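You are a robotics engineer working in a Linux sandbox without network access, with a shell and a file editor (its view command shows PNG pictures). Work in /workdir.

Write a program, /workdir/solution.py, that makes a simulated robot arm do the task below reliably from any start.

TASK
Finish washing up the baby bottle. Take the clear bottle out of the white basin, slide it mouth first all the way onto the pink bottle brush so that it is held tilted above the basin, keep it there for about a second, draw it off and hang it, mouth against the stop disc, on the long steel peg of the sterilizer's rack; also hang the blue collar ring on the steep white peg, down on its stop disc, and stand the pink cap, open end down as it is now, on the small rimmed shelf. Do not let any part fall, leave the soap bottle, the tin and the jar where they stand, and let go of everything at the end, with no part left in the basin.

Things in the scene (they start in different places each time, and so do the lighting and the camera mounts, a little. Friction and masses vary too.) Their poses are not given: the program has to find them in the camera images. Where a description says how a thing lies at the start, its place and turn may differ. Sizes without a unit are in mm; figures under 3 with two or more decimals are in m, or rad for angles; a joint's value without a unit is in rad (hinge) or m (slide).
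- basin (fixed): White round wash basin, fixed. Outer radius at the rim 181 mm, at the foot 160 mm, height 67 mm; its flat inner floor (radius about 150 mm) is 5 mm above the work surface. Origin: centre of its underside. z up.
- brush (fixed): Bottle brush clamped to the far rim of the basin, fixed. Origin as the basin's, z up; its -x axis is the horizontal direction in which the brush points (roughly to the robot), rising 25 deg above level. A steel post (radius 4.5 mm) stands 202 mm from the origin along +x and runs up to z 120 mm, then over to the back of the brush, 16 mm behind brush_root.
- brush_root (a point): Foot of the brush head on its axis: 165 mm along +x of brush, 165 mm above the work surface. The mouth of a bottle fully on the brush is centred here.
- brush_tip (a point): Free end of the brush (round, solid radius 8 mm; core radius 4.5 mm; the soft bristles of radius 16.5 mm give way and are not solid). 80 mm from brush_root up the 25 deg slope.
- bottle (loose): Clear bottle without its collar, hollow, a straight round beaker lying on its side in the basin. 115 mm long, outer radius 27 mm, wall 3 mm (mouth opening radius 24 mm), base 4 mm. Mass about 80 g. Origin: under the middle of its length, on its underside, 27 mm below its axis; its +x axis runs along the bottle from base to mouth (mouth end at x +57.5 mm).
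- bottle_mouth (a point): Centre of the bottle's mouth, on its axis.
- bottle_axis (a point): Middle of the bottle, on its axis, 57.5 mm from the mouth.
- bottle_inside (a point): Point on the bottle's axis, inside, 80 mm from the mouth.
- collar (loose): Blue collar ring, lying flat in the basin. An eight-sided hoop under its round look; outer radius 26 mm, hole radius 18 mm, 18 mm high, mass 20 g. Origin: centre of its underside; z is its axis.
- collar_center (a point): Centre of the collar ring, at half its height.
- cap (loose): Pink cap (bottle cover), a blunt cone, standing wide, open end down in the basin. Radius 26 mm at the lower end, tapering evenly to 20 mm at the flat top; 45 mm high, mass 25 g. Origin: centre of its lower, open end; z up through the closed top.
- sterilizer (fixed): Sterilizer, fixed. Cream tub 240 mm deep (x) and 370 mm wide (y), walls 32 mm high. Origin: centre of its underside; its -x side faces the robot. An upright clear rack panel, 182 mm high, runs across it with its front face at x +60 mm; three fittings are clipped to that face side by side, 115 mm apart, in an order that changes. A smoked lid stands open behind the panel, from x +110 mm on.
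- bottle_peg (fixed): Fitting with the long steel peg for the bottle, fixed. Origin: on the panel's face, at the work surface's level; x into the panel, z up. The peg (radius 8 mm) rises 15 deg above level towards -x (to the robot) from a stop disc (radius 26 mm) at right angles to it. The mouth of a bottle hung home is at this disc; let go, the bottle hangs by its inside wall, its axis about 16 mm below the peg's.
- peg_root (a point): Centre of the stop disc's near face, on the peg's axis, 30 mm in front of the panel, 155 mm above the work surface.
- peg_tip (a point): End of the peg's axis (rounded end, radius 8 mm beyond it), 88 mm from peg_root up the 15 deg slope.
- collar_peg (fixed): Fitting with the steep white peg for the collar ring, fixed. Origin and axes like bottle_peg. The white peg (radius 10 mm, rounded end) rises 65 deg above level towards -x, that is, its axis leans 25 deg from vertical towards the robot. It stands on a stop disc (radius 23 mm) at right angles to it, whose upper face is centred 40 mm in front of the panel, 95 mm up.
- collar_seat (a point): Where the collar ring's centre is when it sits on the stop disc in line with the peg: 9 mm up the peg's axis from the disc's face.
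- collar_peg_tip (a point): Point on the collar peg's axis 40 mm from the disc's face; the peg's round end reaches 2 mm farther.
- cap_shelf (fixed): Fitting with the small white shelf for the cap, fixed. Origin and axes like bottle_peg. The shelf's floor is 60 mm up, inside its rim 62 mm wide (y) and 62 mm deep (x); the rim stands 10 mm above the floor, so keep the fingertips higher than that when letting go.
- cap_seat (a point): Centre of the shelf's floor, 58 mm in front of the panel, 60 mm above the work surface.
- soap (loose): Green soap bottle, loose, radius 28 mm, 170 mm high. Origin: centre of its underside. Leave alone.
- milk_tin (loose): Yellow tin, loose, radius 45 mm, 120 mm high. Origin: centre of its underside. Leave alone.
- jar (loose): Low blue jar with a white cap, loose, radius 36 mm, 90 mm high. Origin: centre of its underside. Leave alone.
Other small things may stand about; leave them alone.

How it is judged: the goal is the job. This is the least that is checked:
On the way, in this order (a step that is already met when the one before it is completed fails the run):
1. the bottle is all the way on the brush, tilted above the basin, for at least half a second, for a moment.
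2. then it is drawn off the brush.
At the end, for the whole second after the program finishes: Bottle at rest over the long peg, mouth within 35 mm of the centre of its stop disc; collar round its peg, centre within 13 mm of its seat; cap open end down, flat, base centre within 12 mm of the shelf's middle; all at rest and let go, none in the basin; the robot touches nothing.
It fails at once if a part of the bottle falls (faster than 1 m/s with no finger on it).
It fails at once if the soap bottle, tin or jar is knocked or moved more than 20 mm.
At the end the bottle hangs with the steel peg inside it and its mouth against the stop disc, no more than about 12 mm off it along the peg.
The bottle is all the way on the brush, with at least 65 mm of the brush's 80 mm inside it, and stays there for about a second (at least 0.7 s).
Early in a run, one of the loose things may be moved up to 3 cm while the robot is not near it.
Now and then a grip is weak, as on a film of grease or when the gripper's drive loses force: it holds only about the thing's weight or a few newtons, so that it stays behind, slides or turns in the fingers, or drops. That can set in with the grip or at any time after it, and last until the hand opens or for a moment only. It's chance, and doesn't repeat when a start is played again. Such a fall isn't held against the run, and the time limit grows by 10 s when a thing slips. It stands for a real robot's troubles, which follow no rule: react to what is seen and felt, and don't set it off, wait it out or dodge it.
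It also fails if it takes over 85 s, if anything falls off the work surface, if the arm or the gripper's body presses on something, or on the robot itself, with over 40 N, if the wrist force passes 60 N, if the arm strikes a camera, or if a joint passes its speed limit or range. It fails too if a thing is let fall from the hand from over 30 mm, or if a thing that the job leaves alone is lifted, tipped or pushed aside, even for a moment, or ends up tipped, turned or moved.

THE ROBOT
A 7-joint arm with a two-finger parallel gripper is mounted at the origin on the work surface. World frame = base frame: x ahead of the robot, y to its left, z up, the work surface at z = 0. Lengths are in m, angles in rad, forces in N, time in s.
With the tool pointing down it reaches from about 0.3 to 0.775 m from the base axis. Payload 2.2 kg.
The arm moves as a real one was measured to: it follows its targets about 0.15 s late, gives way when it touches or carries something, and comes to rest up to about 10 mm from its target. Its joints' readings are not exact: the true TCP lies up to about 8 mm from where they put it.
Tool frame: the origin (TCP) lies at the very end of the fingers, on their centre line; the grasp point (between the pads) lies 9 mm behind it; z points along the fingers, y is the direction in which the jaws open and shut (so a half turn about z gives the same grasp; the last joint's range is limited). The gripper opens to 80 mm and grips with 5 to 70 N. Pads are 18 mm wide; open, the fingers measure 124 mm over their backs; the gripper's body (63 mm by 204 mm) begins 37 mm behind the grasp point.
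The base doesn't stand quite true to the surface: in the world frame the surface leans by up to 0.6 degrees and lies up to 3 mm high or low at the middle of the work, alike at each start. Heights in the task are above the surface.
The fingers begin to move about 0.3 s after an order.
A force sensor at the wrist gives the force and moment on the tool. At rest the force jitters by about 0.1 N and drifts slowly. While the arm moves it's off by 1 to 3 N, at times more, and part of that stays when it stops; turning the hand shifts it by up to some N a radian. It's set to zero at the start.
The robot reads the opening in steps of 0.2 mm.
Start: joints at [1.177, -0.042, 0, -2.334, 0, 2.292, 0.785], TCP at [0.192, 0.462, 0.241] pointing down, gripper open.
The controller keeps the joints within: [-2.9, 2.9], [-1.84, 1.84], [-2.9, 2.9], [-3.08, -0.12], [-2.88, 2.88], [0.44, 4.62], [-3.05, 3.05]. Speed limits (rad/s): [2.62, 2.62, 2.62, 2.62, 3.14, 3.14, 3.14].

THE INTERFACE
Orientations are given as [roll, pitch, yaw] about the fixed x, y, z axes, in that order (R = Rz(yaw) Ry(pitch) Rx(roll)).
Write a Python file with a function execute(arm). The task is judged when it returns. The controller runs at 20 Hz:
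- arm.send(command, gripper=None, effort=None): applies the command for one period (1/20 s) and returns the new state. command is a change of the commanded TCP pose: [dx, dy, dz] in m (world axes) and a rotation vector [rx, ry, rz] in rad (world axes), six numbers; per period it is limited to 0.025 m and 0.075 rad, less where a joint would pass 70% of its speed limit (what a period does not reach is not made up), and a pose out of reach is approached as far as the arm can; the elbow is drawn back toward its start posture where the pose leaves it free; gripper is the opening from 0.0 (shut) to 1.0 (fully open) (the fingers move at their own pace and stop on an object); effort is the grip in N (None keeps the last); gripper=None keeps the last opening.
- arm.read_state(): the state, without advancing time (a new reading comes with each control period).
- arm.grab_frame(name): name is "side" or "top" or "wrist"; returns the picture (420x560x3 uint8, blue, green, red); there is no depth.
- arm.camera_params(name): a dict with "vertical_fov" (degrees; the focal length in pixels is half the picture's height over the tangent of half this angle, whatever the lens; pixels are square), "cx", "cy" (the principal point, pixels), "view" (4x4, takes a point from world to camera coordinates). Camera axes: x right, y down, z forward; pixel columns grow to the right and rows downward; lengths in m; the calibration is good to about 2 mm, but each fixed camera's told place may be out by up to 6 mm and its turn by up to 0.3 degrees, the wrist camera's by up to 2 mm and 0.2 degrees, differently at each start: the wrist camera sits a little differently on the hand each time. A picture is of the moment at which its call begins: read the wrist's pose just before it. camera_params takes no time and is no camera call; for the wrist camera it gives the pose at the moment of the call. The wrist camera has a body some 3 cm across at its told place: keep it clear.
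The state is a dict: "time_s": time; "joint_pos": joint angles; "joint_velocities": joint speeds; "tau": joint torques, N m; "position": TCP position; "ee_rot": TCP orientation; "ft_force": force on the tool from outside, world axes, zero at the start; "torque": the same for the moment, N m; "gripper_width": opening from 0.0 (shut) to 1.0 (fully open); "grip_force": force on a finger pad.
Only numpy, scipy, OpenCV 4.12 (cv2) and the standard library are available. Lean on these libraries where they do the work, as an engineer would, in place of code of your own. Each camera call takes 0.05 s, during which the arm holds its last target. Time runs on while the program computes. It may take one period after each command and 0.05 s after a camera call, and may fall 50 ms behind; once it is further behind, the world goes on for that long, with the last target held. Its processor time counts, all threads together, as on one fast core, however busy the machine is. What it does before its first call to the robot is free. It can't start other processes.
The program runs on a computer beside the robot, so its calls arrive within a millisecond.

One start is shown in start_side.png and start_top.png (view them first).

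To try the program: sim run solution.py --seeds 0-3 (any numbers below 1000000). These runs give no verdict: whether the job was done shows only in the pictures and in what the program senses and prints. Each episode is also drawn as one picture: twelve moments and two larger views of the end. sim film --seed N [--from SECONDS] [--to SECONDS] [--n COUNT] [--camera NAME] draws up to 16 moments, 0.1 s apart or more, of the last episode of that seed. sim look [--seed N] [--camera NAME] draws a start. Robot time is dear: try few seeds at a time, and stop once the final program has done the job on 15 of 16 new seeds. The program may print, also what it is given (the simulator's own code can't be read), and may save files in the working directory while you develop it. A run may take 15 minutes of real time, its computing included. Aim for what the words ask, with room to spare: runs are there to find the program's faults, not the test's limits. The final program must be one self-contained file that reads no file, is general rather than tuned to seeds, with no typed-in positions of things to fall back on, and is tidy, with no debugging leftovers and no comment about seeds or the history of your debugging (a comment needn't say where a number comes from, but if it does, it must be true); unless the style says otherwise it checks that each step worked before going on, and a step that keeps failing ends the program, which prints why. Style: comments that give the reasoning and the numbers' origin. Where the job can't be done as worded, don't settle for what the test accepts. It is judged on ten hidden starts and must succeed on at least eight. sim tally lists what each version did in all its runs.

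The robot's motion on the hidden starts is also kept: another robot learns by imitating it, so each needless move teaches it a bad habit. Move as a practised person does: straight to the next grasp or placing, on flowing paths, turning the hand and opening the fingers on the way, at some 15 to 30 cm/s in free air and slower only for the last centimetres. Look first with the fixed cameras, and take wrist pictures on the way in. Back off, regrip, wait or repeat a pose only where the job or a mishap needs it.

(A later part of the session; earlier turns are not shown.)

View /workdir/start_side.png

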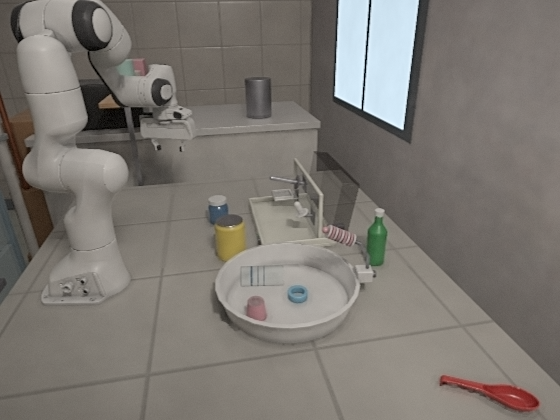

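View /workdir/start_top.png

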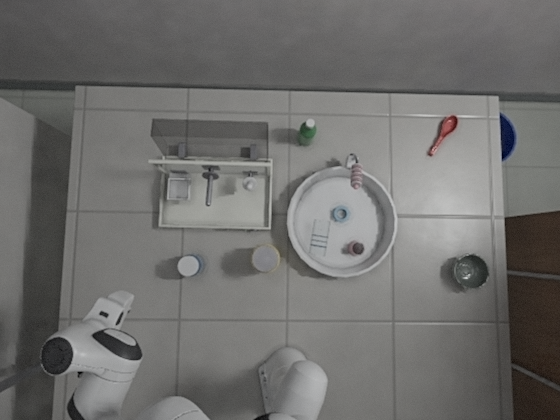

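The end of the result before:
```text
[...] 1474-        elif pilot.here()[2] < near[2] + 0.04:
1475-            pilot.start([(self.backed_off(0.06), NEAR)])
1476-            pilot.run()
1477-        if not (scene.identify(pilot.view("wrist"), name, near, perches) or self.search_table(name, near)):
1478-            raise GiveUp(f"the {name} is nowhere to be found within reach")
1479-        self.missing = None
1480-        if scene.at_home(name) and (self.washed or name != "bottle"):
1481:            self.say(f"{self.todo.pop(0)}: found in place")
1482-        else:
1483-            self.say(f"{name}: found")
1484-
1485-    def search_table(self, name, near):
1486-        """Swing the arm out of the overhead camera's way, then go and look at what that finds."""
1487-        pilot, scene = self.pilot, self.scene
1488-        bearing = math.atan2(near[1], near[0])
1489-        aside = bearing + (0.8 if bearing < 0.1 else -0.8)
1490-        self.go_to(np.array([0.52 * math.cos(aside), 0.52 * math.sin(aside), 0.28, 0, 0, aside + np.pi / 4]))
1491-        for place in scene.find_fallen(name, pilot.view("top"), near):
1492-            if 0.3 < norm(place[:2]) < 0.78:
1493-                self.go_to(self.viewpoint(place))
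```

```bash
cd /workdir; sim run solution.py --seeds 312-315; sim tally | tail -1
```

```text
seed 312: ran (44.78 s, 0.78 s of it while the program computed)
  peaks (forces smoothed over 0.04 s; joint_speed as a share of its limit): {'wrist_N': 7.55, 'joint_speed': 0.48}
  printed:
      6.8 s  cap: the grip has gone slack
      6.9 s  cap: it slipped out of the fingers
      8.6 s  cap: found
     17.1 s  cap: in place
     27.2 s  collar: in place
     31.1 s  bottle: the grip has gone slack
     37.3 s  bottle: washed
     43.4 s  bottle: in place
     43.4 s  all done
seed 313: ran (38.38 s, 0.62 s of it while the program computed)
  peaks (forces smoothed over 0.04 s; joint_speed as a share of its limit): {'wrist_N': 6.5, 'joint_speed': 0.5}
  printed:
     12.0 s  cap: in place
     23.1 s  collar: in place
     31.2 s  bottle: washed
     37.0 s  bottle: in place
     37.0 s  all done
seed 314: ran (39.36 s, 0.61 s of it while the program computed)
  peaks (forces smoothed over 0.04 s; joint_speed as a share of its limit): {'wrist_N': 5.59, 'joint_speed': 0.52}
  printed:
     12.9 s  cap: in place
     24.3 s  collar: in place
     32.0 s  bottle: washed
     38.0 s  bottle: in place
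     38.0 s  all done
seed 315: ran (35.71 s, 0.66 s of it while the program computed)
  peaks (forces smoothed over 0.04 s; joint_speed as a share of its limit): {'wrist_N': 5.72, 'joint_speed': 0.5}
  printed:
     10.8 s  cap: in place
     20.2 s  collar: in place
     28.1 s  bottle: washed
     34.4 s  bottle: in place
     34.4 s  all done
seed 312 drawn, picture: /workdir/pics/film_74_312.png
seed 313 drawn, picture: /workdir/pics/film_74_313.png
seed 314 drawn, picture: /workdir/pics/film_74_314.png
seed 315 drawn, picture: /workdir/pics/film_74_315.png
4 run
version 12, solution.py as it stands: 16 runs, on seeds 300-315; peak wrist force 10 N, highest fall 26 mm, largest shift of a thing to be left alone 0 mm
```

View /workdir/pics/film_74_312.png

View /workdir/pics/film_74_313.png

View /workdir/pics/film_74_314.png

View /workdir/pics/film_74_315.png

```bash
cd /workdir; grep -nE "open\(|imwrite|imread|seed|np\.load|np\.save|^import|^from" solution.py; sim film --seed 312 --from 34.6 --to 38.2 --n 16 --camera wrist
```

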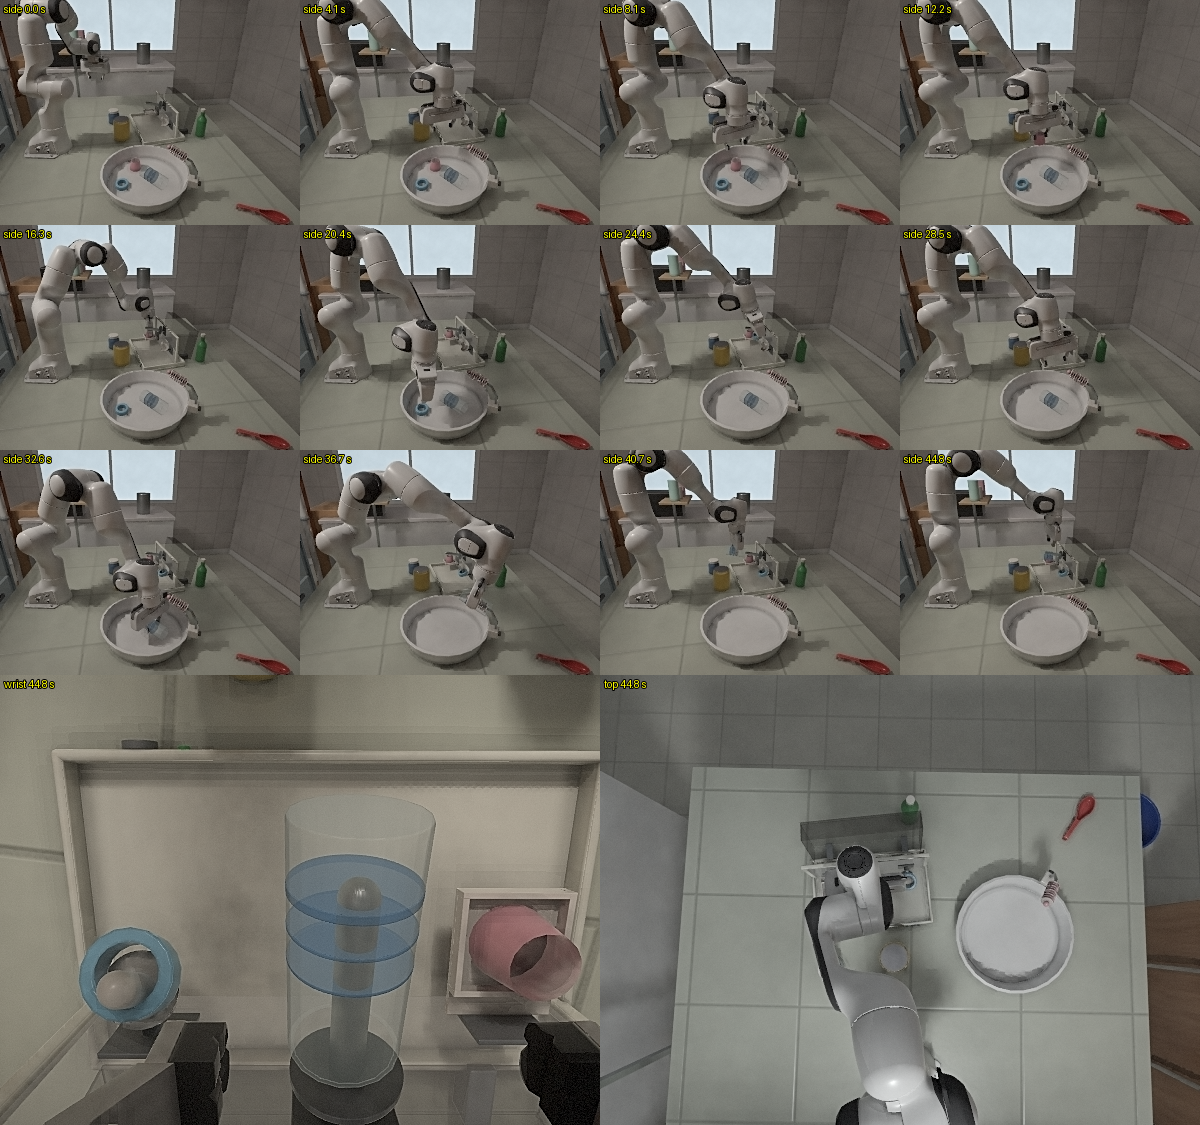

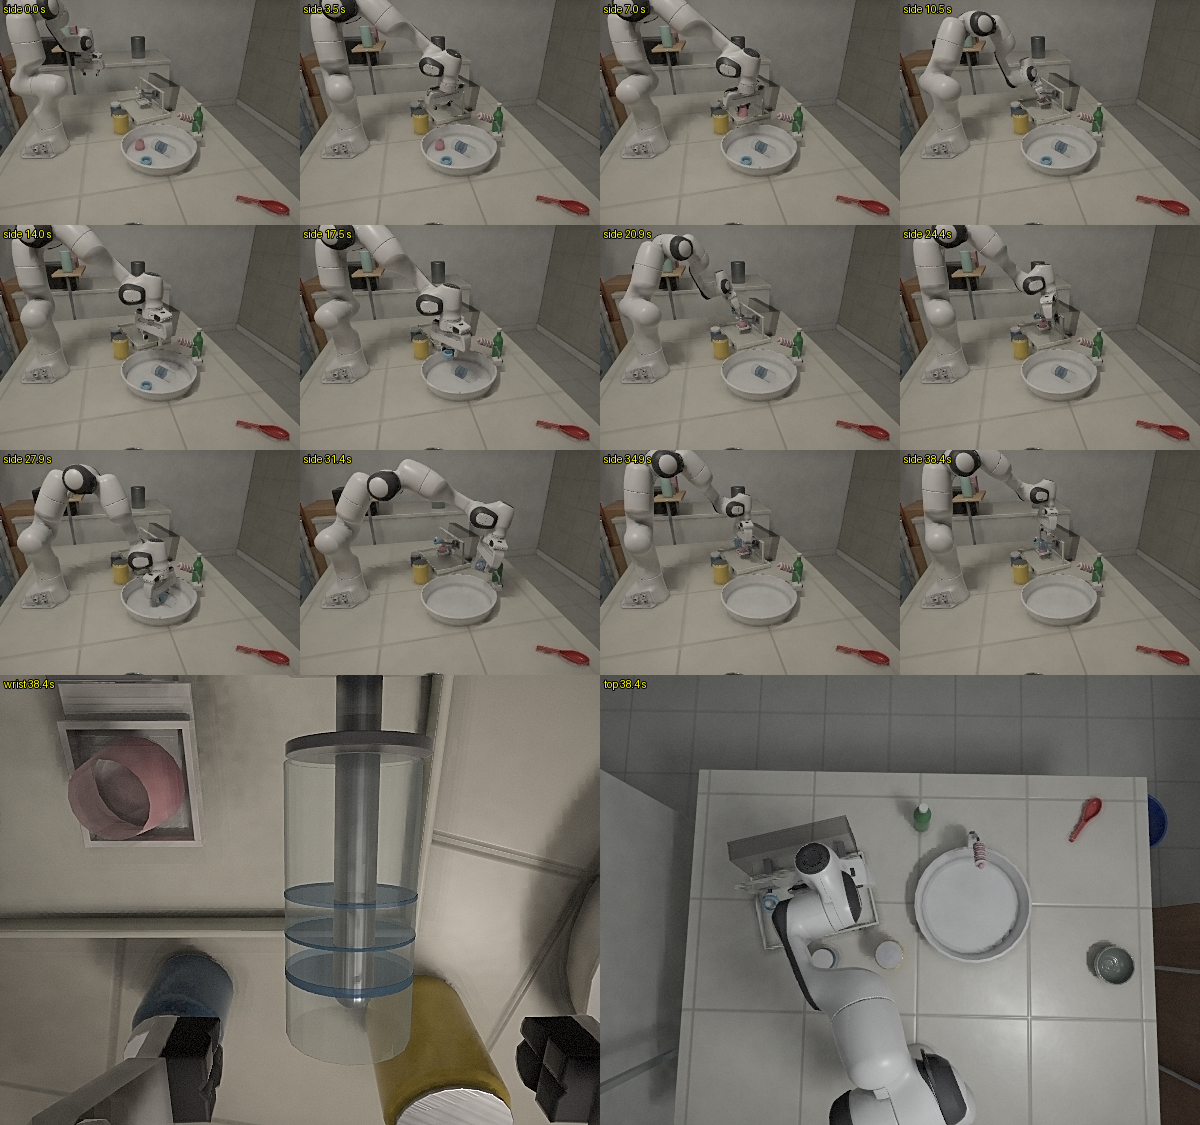

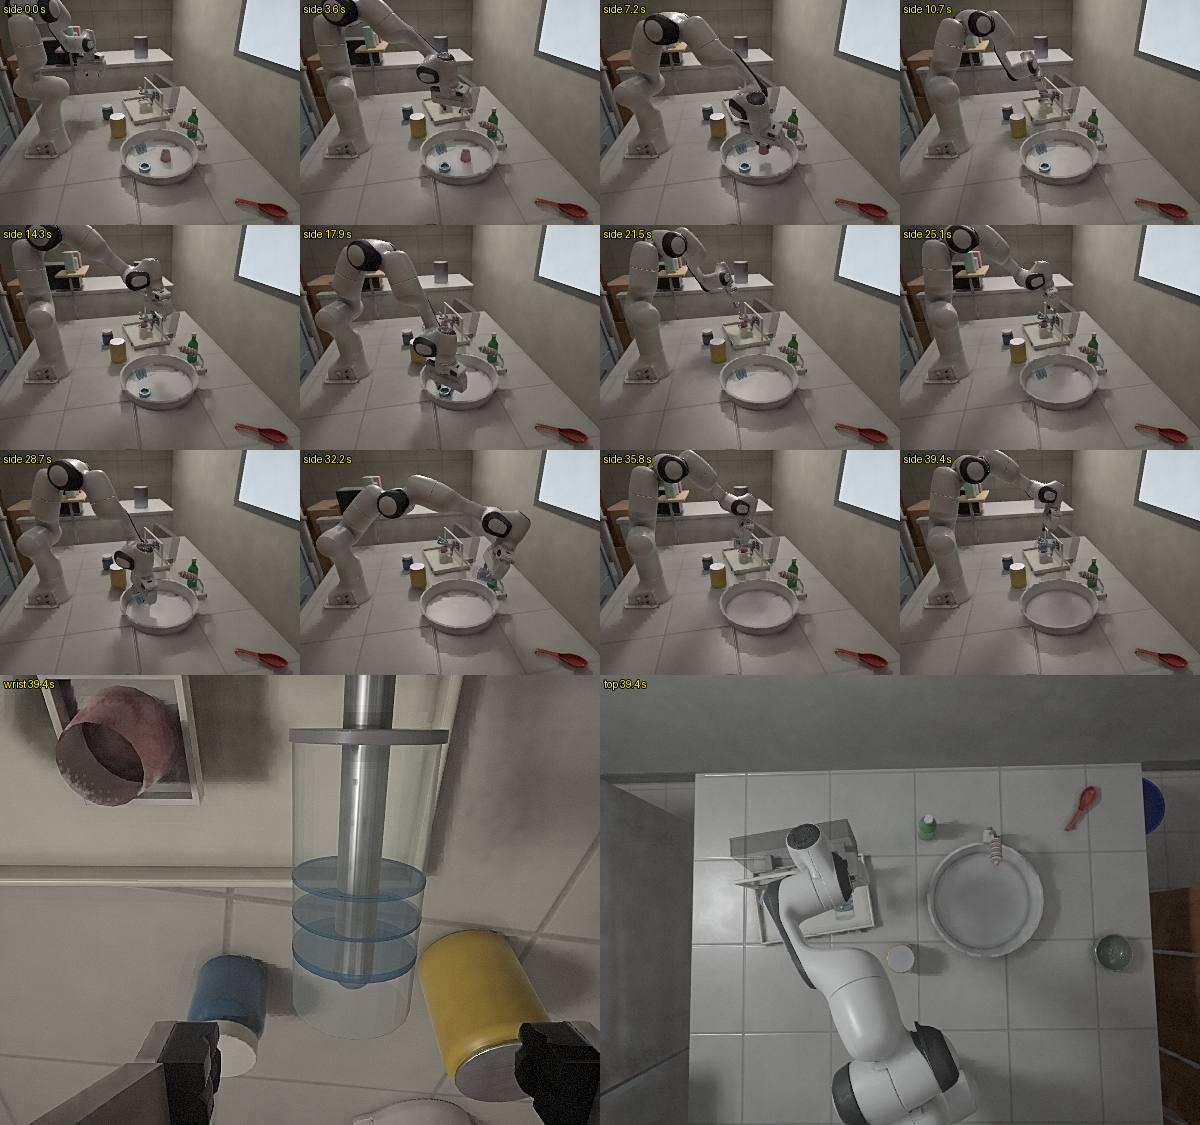

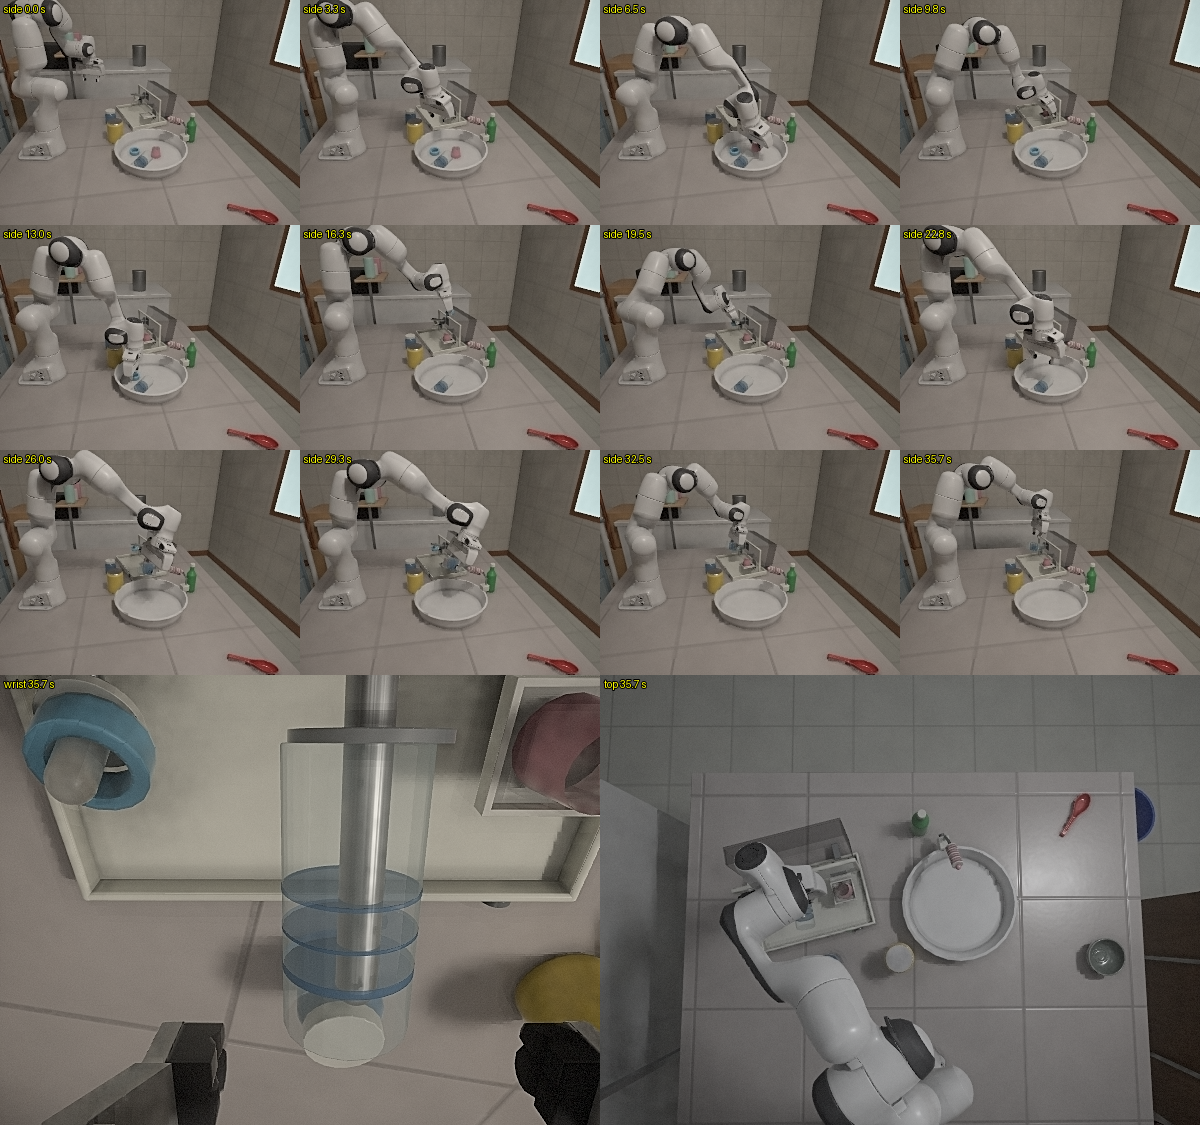

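```text
10:import functools
11:import itertools
12:import math
13:from collections import Counter, namedtuple
15:import cv2
16:import numpy as np
17:from scipy.ndimage import gaussian_filter1d, maximum_filter
18:from scipy.spatial.transform import Rotation
picture: /workdir/pics/part_6_312.png
```

```bash
cd /workdir; sim film --seed 314 --from 22.5 --to 25.5 --n 8 --camera wrist; sim film --seed 312 --from 35.4 --to 38.0 --n 14 --camera side; ls -t pics | head -3
```

View /workdir/pics/part_6_312.png

```text
picture: /workdir/pics/part_7_314.png
picture: /workdir/pics/part_8_312.png
part_8_312.png
part_7_314.png
part_6_312.png
```

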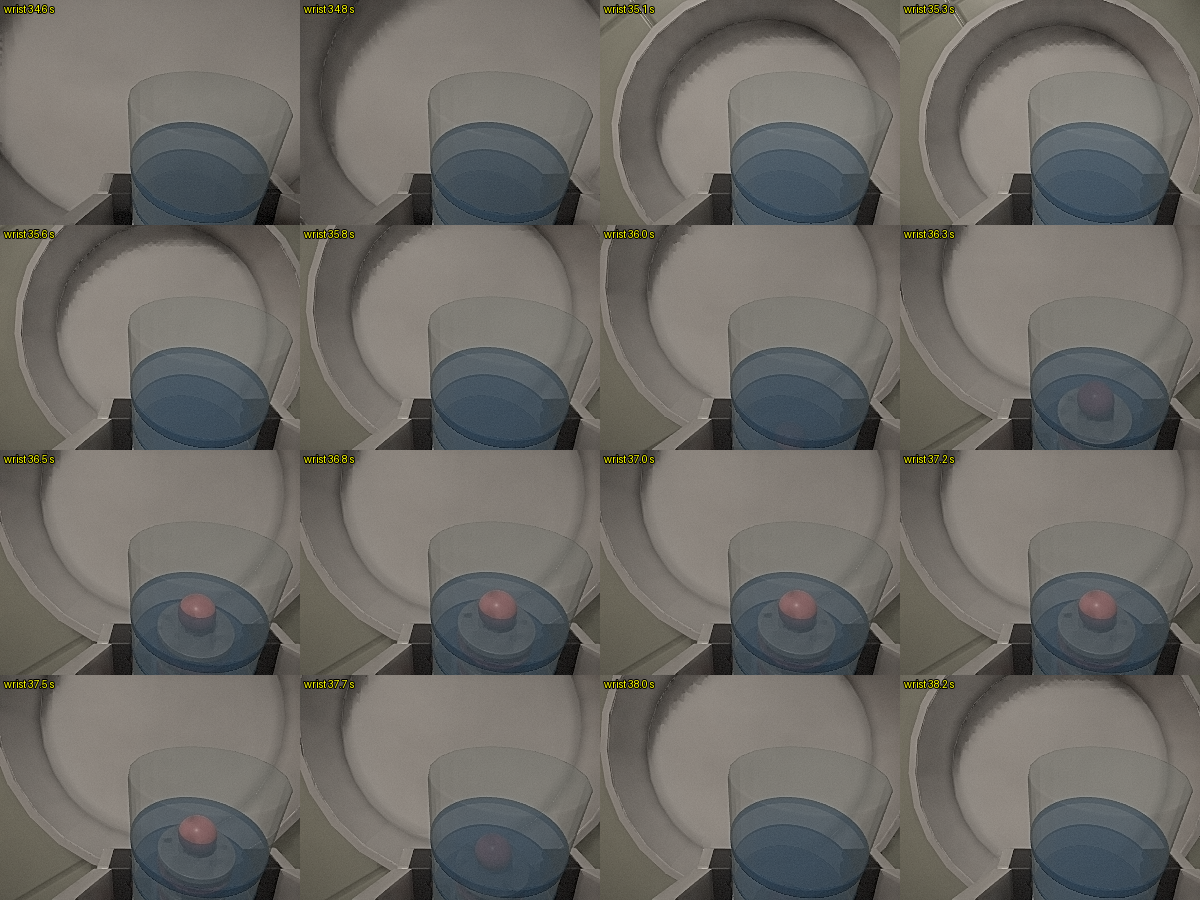

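View /workdir/pics/part_7_314.png

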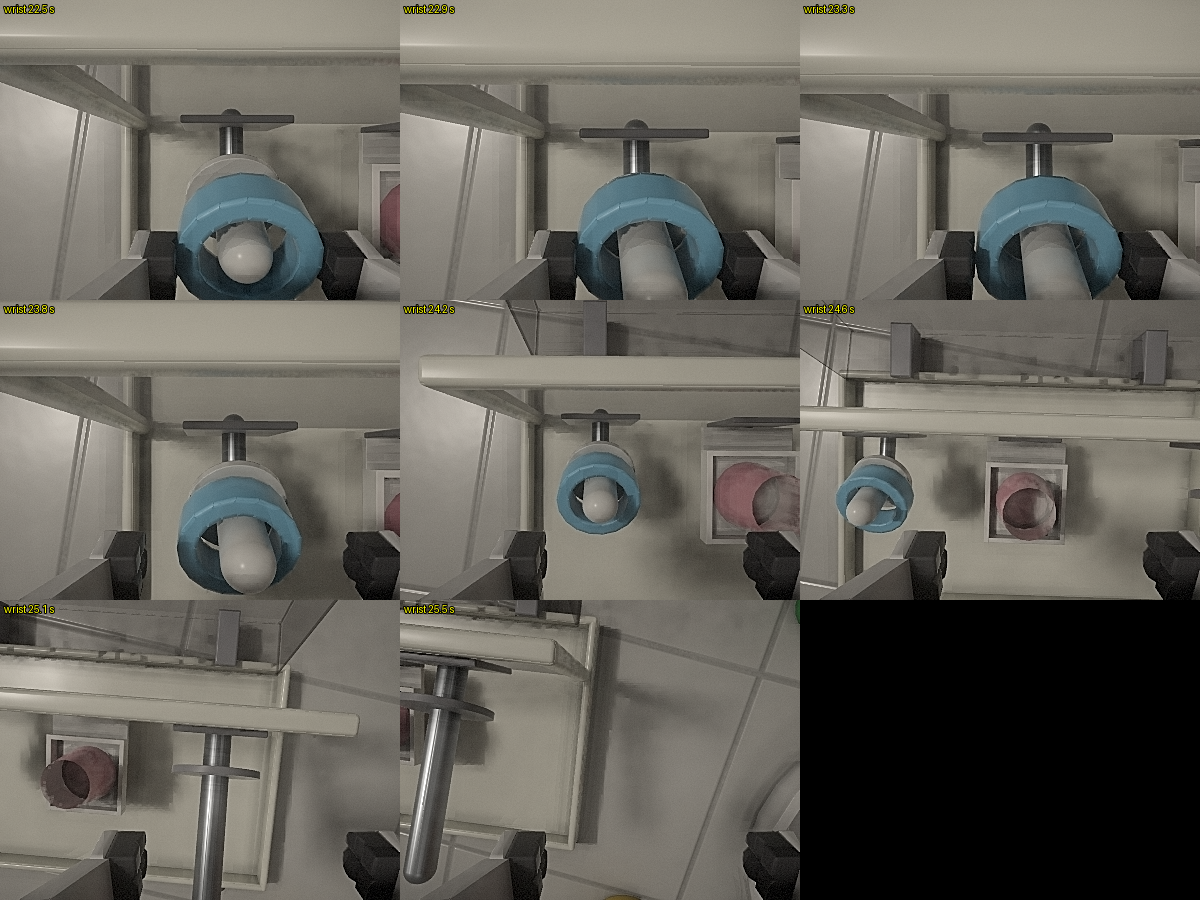

